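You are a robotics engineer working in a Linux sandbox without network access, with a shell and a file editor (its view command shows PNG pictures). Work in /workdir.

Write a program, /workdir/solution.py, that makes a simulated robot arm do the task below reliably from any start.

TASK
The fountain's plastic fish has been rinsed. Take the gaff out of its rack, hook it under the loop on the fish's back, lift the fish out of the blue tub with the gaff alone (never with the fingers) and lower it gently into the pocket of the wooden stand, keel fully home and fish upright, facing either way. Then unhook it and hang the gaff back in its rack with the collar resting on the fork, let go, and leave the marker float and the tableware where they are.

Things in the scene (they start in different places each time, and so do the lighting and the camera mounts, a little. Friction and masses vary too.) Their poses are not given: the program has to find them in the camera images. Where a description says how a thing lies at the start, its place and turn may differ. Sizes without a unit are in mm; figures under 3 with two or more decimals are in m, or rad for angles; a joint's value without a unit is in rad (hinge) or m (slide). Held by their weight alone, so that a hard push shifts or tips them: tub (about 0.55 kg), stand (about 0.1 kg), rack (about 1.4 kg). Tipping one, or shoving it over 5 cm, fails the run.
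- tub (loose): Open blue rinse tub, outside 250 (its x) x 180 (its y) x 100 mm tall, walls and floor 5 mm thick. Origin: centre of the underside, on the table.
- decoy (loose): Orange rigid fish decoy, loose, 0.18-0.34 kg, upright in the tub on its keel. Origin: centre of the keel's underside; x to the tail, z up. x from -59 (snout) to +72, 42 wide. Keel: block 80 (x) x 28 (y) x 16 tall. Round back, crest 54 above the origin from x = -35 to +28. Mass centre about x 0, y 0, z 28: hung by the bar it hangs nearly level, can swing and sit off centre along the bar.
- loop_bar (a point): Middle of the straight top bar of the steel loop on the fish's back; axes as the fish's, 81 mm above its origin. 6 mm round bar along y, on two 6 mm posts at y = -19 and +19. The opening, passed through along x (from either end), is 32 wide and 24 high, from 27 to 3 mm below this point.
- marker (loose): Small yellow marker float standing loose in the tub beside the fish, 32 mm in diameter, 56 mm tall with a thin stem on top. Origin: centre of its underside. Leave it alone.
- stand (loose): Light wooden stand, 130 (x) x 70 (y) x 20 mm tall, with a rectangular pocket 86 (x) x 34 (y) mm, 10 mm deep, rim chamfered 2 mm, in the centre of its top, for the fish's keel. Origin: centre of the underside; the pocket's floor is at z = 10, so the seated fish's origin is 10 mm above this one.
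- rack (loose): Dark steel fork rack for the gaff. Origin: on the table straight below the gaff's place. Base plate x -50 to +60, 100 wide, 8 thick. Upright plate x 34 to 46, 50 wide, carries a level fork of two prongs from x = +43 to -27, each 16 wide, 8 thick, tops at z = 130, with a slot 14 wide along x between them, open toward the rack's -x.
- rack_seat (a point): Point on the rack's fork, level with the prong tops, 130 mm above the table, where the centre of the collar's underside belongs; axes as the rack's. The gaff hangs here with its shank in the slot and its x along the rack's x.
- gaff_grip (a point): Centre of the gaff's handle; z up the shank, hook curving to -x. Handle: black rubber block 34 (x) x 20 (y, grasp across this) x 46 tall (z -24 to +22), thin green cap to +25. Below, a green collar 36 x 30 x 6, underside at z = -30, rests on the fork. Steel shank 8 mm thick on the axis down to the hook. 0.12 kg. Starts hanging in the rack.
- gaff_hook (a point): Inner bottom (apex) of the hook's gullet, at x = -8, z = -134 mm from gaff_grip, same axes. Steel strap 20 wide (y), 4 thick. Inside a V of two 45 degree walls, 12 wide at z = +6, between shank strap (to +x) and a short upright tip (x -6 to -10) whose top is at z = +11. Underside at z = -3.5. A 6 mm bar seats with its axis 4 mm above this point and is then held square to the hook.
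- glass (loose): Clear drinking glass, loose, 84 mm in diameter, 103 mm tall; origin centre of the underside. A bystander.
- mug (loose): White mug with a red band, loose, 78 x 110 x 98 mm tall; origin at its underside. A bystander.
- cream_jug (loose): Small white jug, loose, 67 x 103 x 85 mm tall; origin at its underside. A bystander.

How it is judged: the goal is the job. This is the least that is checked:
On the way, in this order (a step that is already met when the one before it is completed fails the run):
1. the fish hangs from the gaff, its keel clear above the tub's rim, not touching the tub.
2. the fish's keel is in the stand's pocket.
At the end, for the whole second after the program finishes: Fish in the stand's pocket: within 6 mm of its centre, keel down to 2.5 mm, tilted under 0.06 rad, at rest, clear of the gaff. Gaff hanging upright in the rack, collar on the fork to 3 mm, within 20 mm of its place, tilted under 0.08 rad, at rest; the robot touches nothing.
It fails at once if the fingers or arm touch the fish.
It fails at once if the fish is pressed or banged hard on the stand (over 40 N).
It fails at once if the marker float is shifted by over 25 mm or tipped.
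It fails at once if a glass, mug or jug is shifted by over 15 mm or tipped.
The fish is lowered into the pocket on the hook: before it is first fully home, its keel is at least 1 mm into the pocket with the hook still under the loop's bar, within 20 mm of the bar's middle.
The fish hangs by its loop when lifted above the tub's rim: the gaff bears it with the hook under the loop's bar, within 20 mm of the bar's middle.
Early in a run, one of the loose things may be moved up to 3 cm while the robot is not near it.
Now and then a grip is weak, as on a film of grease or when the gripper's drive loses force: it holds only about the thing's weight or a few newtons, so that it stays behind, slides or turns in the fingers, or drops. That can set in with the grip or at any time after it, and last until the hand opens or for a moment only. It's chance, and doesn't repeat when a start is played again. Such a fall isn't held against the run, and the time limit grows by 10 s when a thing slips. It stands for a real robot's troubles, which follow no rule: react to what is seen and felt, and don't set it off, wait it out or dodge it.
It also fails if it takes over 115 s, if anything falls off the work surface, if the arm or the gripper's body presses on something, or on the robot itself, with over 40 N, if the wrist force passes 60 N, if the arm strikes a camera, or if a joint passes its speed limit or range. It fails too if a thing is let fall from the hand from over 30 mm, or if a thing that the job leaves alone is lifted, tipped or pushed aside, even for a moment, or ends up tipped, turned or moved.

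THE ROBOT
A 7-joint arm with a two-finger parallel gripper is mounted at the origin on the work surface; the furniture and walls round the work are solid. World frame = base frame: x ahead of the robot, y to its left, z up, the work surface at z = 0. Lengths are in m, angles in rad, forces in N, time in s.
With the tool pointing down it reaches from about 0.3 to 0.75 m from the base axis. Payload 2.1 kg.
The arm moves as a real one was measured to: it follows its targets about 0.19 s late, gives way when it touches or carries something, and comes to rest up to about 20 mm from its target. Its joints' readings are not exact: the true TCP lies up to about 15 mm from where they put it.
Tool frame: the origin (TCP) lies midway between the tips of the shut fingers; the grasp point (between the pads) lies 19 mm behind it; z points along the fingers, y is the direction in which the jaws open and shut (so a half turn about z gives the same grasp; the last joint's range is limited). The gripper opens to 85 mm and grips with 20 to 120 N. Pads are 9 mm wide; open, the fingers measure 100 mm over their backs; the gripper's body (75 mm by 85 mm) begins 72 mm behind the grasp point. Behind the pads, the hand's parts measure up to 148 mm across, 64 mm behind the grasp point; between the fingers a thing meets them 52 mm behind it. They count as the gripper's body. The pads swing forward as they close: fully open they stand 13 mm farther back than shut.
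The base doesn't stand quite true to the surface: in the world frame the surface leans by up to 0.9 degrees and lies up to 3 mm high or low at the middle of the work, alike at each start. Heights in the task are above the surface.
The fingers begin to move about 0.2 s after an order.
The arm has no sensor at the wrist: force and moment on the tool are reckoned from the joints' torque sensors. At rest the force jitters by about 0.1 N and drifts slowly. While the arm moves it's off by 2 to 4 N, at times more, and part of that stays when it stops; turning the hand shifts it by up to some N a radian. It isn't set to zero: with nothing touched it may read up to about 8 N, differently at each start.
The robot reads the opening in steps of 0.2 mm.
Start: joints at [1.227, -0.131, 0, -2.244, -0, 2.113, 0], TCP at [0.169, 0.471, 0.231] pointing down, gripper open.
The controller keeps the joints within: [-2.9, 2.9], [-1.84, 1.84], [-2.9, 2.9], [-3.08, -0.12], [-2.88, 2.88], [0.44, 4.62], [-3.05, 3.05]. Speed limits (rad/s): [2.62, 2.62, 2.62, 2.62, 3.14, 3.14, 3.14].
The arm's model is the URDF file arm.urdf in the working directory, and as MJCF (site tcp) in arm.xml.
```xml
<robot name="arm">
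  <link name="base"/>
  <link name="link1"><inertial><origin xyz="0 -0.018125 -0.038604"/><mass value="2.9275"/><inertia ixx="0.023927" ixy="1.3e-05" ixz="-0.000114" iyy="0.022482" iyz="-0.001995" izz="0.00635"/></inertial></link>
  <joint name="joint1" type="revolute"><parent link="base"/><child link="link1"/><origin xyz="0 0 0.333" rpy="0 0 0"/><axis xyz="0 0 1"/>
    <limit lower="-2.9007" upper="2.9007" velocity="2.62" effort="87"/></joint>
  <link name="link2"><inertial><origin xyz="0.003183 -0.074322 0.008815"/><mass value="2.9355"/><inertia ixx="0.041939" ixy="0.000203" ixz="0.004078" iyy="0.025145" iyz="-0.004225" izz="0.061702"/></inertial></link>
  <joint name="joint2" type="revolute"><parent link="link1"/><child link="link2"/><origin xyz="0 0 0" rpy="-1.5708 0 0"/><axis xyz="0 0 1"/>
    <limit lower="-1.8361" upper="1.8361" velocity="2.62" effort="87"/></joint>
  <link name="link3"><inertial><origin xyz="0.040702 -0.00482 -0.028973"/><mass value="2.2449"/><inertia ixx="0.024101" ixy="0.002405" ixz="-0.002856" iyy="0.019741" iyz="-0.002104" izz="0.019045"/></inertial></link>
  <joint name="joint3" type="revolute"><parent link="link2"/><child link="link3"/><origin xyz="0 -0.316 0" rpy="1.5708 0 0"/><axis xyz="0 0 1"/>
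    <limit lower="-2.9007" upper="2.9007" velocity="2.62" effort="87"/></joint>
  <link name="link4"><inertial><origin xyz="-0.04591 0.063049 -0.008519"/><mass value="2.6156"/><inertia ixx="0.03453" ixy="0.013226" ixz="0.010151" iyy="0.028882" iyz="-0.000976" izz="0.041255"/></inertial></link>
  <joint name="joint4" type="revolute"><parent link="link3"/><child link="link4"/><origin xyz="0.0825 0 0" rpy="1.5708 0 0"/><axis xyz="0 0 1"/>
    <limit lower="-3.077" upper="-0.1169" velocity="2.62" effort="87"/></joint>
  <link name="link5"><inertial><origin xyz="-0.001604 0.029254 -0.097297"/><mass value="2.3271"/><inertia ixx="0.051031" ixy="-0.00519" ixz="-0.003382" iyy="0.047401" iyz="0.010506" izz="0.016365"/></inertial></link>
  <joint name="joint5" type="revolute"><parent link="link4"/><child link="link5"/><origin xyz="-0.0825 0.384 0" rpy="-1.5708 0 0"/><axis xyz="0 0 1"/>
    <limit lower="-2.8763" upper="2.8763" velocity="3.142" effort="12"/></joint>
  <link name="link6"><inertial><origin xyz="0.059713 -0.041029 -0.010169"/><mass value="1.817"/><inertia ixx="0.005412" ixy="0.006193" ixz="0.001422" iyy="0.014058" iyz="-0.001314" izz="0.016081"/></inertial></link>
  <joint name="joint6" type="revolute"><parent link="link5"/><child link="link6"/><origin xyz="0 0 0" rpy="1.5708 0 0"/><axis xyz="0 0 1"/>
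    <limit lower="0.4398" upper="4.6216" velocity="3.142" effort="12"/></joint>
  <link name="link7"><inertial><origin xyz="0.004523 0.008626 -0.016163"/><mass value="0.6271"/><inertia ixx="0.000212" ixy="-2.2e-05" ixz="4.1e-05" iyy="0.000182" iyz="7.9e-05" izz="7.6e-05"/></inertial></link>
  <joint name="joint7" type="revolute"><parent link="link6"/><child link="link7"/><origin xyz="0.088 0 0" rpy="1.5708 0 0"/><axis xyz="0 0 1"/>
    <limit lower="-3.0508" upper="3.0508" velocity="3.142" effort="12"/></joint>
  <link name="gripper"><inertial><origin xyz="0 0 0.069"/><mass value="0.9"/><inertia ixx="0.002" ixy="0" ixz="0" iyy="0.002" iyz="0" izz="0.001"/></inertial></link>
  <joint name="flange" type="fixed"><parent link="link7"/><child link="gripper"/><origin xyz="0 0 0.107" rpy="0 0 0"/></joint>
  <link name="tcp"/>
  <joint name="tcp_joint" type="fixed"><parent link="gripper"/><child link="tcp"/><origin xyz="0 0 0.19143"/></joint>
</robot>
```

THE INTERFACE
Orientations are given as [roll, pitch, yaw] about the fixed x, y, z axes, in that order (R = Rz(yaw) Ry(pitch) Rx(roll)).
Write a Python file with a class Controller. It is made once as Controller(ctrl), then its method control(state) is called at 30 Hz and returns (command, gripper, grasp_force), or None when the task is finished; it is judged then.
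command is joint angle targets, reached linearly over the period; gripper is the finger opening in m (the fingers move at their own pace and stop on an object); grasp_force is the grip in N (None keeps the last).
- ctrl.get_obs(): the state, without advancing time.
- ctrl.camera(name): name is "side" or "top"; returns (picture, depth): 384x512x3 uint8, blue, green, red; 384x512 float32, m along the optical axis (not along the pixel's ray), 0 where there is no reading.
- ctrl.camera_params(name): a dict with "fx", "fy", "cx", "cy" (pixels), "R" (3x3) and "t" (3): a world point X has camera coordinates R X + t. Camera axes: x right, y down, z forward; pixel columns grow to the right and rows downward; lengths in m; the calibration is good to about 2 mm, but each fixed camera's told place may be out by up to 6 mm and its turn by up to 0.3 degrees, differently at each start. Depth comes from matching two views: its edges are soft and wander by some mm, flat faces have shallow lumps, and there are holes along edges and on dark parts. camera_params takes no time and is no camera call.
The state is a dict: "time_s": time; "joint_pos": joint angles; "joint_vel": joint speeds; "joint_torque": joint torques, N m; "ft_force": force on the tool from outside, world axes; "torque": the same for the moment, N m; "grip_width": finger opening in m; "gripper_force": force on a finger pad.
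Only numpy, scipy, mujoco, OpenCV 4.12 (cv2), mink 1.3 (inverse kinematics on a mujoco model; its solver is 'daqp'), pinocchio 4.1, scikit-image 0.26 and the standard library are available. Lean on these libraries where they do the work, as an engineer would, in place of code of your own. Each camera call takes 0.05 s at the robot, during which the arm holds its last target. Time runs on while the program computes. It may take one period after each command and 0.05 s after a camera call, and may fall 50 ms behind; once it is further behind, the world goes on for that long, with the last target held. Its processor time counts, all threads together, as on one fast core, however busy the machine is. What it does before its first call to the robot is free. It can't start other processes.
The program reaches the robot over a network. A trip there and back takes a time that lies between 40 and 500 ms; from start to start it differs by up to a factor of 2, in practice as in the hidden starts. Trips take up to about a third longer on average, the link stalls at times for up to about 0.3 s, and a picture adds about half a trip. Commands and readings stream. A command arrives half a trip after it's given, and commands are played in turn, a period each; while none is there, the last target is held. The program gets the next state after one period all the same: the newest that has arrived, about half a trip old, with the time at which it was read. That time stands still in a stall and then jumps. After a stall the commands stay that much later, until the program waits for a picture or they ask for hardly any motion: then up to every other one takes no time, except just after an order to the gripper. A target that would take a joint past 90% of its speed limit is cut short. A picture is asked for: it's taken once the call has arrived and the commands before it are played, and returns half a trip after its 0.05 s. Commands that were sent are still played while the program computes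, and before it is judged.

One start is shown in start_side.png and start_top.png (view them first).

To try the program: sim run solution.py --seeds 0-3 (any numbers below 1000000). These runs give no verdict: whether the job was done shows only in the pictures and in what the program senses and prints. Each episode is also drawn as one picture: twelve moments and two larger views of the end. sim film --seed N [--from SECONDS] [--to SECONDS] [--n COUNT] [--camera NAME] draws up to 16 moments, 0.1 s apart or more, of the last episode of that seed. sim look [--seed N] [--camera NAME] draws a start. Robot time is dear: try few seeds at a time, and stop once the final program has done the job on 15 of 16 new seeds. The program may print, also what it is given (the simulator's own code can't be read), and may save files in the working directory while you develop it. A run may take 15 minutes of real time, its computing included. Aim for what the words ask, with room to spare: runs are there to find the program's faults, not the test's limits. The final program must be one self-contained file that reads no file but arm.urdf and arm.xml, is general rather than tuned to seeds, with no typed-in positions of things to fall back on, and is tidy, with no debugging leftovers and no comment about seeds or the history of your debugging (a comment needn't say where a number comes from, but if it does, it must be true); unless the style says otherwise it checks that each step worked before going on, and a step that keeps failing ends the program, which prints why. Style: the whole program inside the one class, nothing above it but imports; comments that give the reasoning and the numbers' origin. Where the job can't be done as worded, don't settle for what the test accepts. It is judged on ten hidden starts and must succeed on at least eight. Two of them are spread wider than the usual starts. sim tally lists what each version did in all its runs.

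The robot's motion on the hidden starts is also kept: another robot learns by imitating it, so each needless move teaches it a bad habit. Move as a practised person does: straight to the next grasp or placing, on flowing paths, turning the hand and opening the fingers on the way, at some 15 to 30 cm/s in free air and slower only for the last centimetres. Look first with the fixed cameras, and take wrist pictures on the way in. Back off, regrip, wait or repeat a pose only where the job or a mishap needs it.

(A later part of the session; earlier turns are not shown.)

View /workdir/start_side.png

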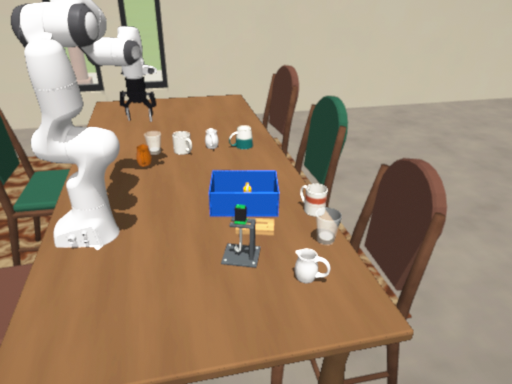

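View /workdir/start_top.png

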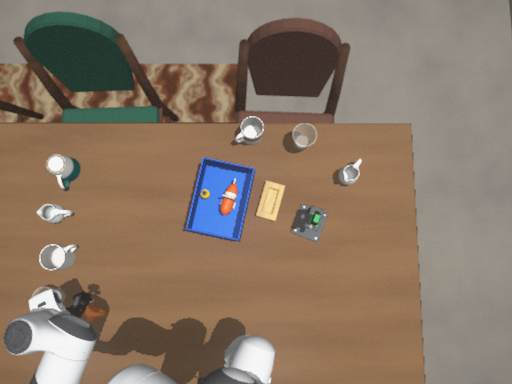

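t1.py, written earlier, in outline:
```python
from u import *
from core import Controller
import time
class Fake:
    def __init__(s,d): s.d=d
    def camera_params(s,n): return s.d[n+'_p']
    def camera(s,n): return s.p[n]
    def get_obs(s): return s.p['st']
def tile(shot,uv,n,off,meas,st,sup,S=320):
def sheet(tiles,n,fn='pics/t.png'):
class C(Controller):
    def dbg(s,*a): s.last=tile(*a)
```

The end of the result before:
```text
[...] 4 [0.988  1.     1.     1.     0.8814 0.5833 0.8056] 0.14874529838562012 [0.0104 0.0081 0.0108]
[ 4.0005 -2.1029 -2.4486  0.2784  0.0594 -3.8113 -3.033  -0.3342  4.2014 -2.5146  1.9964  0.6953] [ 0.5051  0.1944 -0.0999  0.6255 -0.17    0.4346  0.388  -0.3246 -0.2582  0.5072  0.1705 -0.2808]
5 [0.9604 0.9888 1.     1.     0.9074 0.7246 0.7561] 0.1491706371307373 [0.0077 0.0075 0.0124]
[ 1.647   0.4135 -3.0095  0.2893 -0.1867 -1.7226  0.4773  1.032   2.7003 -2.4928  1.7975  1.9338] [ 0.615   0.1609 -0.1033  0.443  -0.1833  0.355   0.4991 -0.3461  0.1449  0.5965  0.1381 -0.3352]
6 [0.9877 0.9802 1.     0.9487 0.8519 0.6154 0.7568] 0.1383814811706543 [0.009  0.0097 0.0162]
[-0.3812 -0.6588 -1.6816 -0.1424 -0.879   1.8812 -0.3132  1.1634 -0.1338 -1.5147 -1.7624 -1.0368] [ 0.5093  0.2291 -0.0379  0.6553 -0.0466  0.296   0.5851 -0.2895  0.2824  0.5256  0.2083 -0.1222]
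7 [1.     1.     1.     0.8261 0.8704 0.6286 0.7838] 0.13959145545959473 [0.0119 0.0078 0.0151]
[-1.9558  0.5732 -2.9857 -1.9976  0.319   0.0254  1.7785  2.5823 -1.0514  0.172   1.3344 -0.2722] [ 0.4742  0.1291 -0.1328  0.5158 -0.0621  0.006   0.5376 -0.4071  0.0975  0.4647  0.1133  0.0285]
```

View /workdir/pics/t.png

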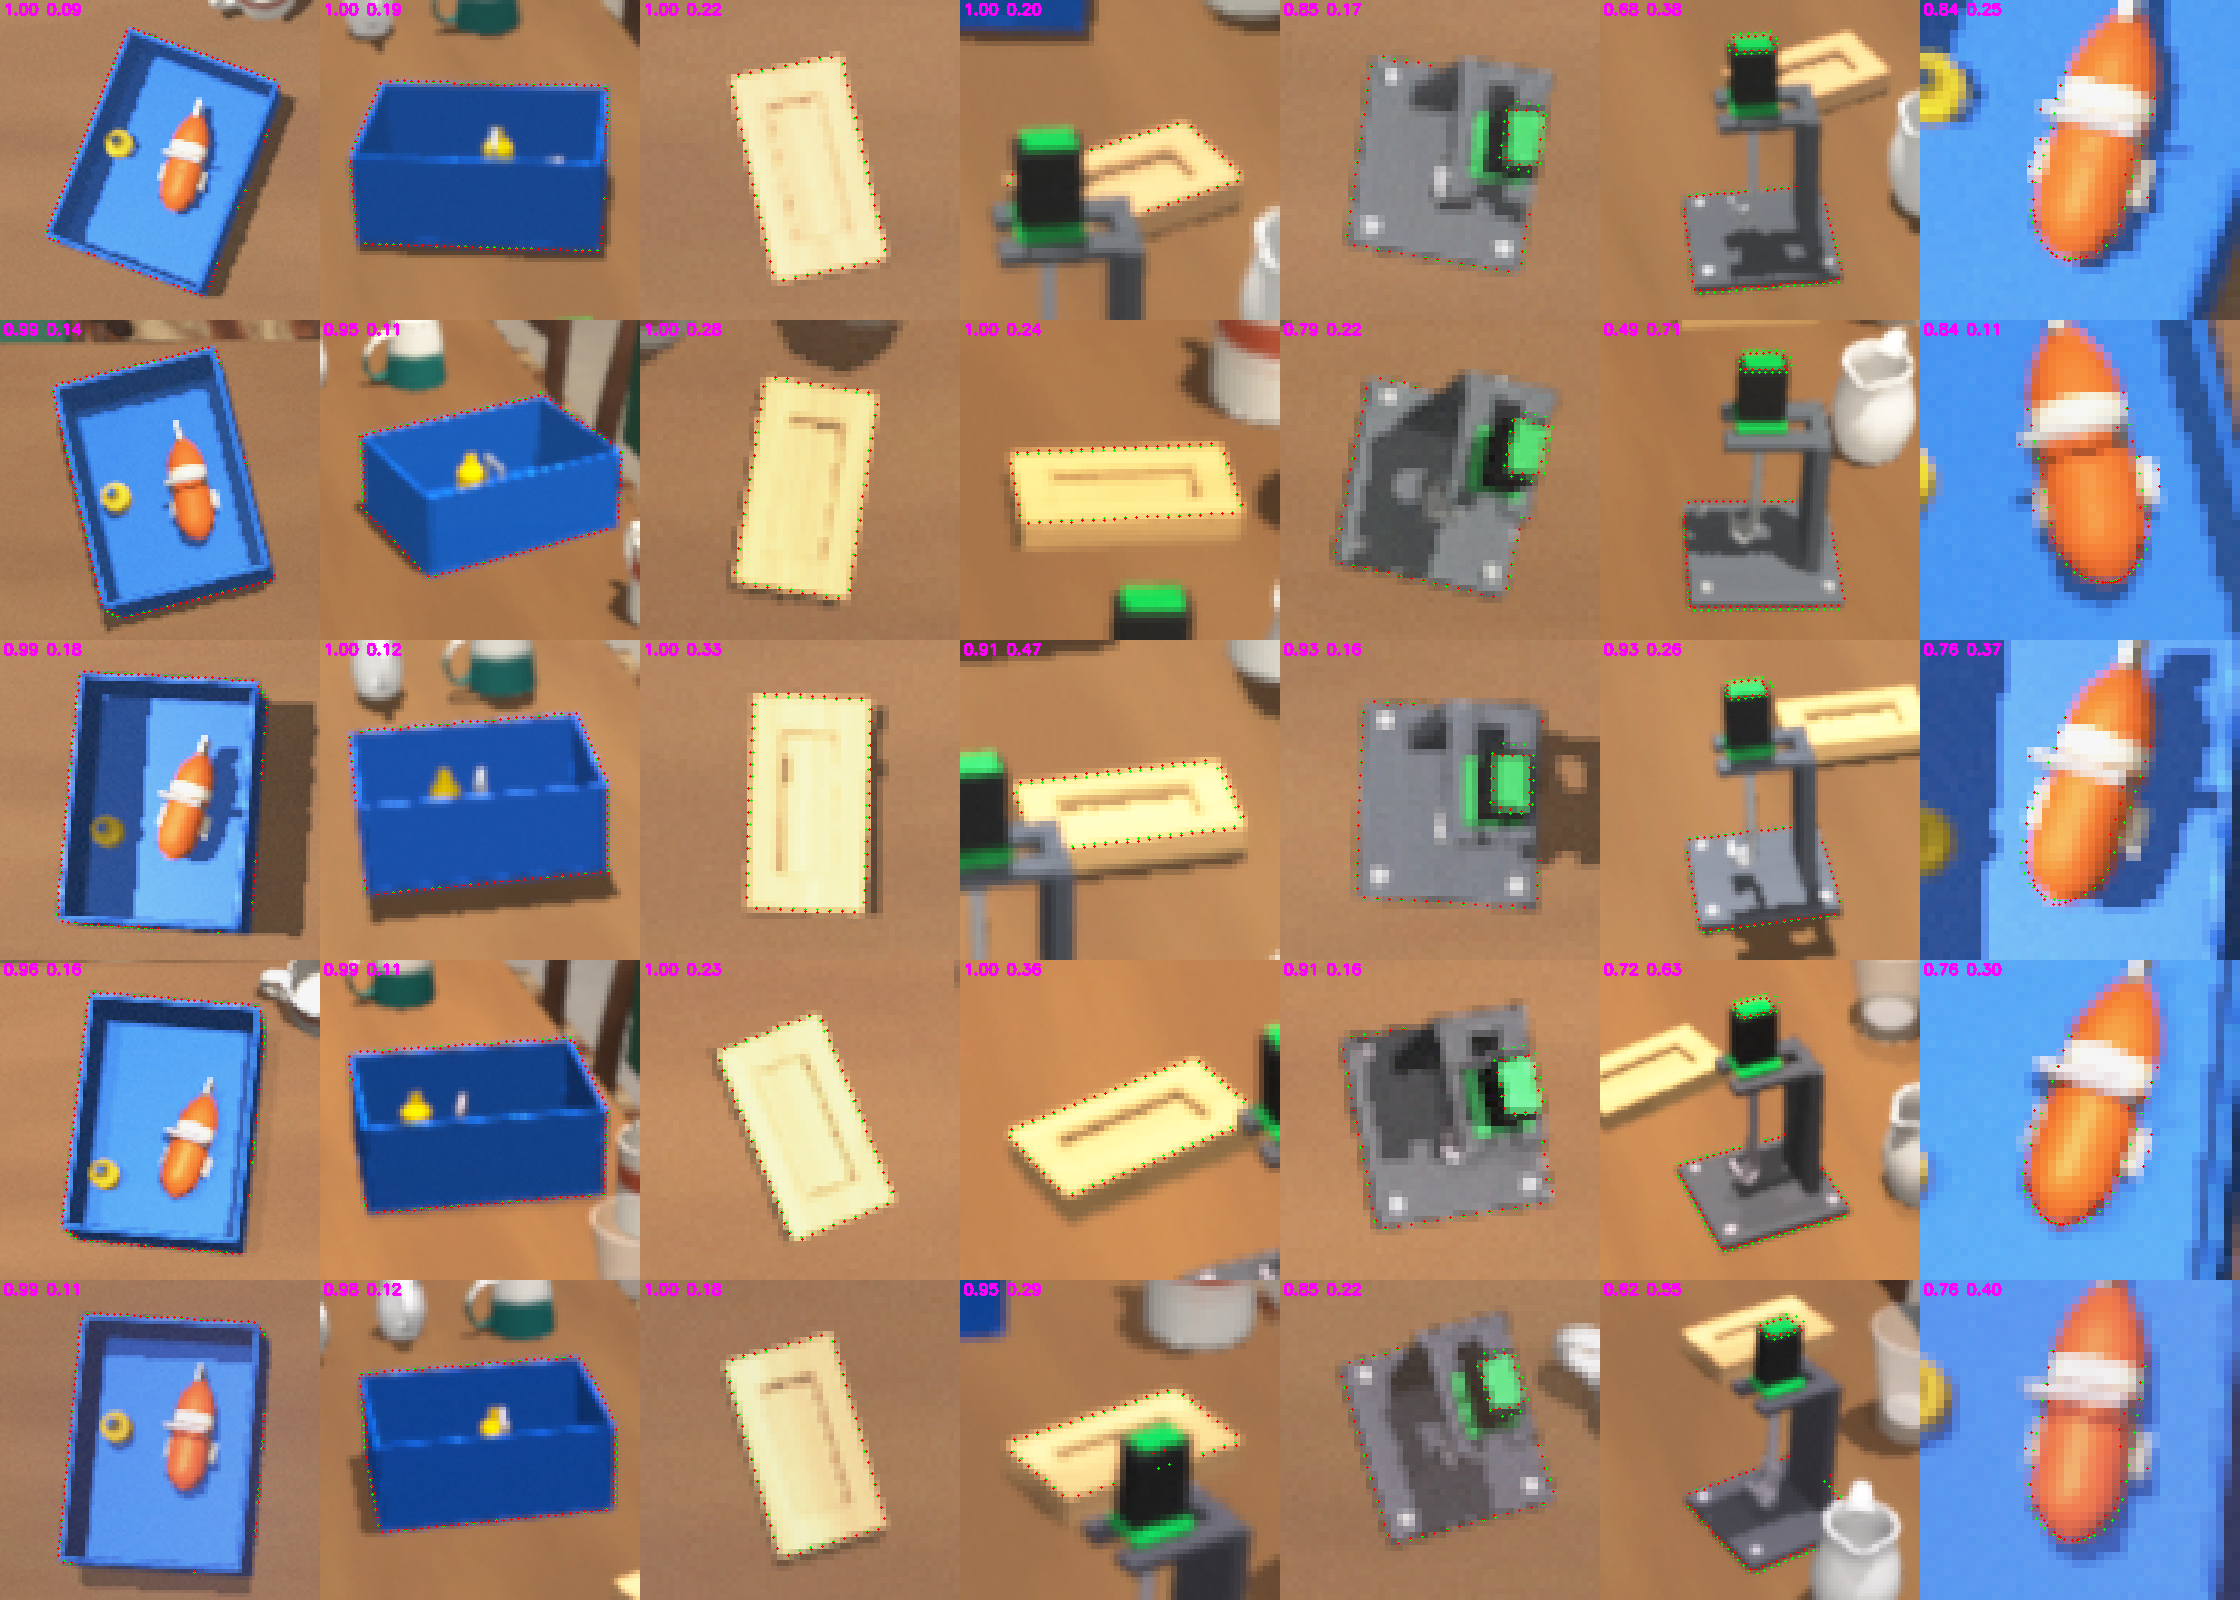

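```bash
cd /workdir; cat > t2.py <<'E'
from t1 import *
acc=[]
for i in range(8):
    d=load(i);f=Fake(d);f.p=dict(top=d['top'][0],side=d['side'][0],st=d['st']);c=C(f);start(c,f,False)
    yy,xx=np.mgrid[-40:40:.125,-80:80:.125];row=[]
    for z in(33,60):
        uv=c.project('top',c.apply(c.at('fish')(c.x),np.dstack([xx,yy,0*xx+z])/1e3),c.x)[0].astype(np.float32)
        row.append(cv2.remap(d['top'][0][0],uv,None,cv2.INTER_CUBIC))
    acc.append(np.vstack(row))
m=np.mean(acc,0).astype(np.uint8);m[::80]//=2;m[:,::80]//=2;m[:,640]=0;cv2.imwrite('pics/t2.png',m)
# disc plane from depth
for fn in('e1','e2_1','e2_2'):
    d=pickle.load(open(f'data/{fn}.pkl','rb'))
    for p in d['pics'][1:6]:
        x,R=fk(np.r_[p['st']['joint_pos'][:6],0]);L=(cloud(p['top'][1],d['top_p'])-x)@R
        m=(np.hypot(L[...,0],L[...,1])<.06)&(abs(L[...,2]+.378)<.025)&(p['top'][0][...,0]<150)&(p['top'][0][...,2]<1.2*p['top'][0][...,0]);P=L[m]
        print(fn,P.mean(0),2*P.std(0),np.linalg.lstsq(np.c_[P[:,:2],P[:,0]*0+1],P[:,2],rcond=None)[0])
    f=Fake(d);f.p=d['pics'][0]
    if fn=='e1': continue
    c=C(f);start(c,f,False)
    for p in d['pics'][:7]:
        f.p=p
        for n in('top','side'): c.see_hand(c.shoot(n),10);tiles.append(c.last)
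sheet(tiles[::2]+tiles[1::2],7)
E
python t2.py
```

View /workdir/pics/t.png

View /workdir/pics/t2.png

```text
e1 [ 0.0028  0.0033 -0.3697] [0.0314 0.0338 0.009 ] [ 0.1981  0.0388 -0.3704]
e1 [ 0.0032 -0.0001 -0.3688] [0.0324 0.0337 0.008 ] [ 0.1991  0.0272 -0.3695]
e1 [ 0.0032  0.0002 -0.3695] [0.0329 0.033  0.0076] [ 0.1785  0.0361 -0.3701]
e1 [ 0.0014 -0.0016 -0.3698] [0.0319 0.0338 0.0079] [ 0.2001  0.0145 -0.3701]
e1 [ 0.0013 -0.0022 -0.3694] [0.0319 0.0332 0.0079] [ 0.2007  0.0445 -0.3696]
e2_1 [-0.0045 -0.005  -0.3643] [0.0298 0.033  0.0072] [ 0.1663 -0.0186 -0.3637]
e2_1 [-0.0032 -0.0047 -0.3642] [0.0308 0.0329 0.0074] [ 0.1823 -0.0134 -0.3637]
e2_1 [-0.0039 -0.005  -0.3646] [0.0321 0.0338 0.0075] [ 0.1737  0.0005 -0.3639]
e2_1 [-0.0059 -0.0054 -0.3623] [0.0314 0.0346 0.0071] [ 0.1473 -0.0149 -0.3616]
e2_1 [-0.0072 -0.0034 -0.361 ] [0.0311 0.0345 0.0066] [ 0.1423 -0.0092 -0.36  ]
e2_2 [ 0.0007  0.0073 -0.3716] [0.0334 0.0364 0.0116] [ 0.0799  0.1563 -0.3728]
e2_2 [ 0.0018  0.0075 -0.3723] [0.0332 0.0367 0.0122] [ 0.1404  0.1266 -0.3735]
e2_2 [ 0.0027  0.0034 -0.3722] [0.0337 0.036  0.0103] [ 0.1464  0.1172 -0.373 ]
e2_2 [ 0.0008  0.0019 -0.3711] [0.0321 0.0362 0.0101] [ 0.1305  0.0716 -0.3713]
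e2_2 [ 0.0005 -0.     -0.3709] [0.0305 0.0339 0.0083] [ 0.193   0.0378 -0.371 ]
```

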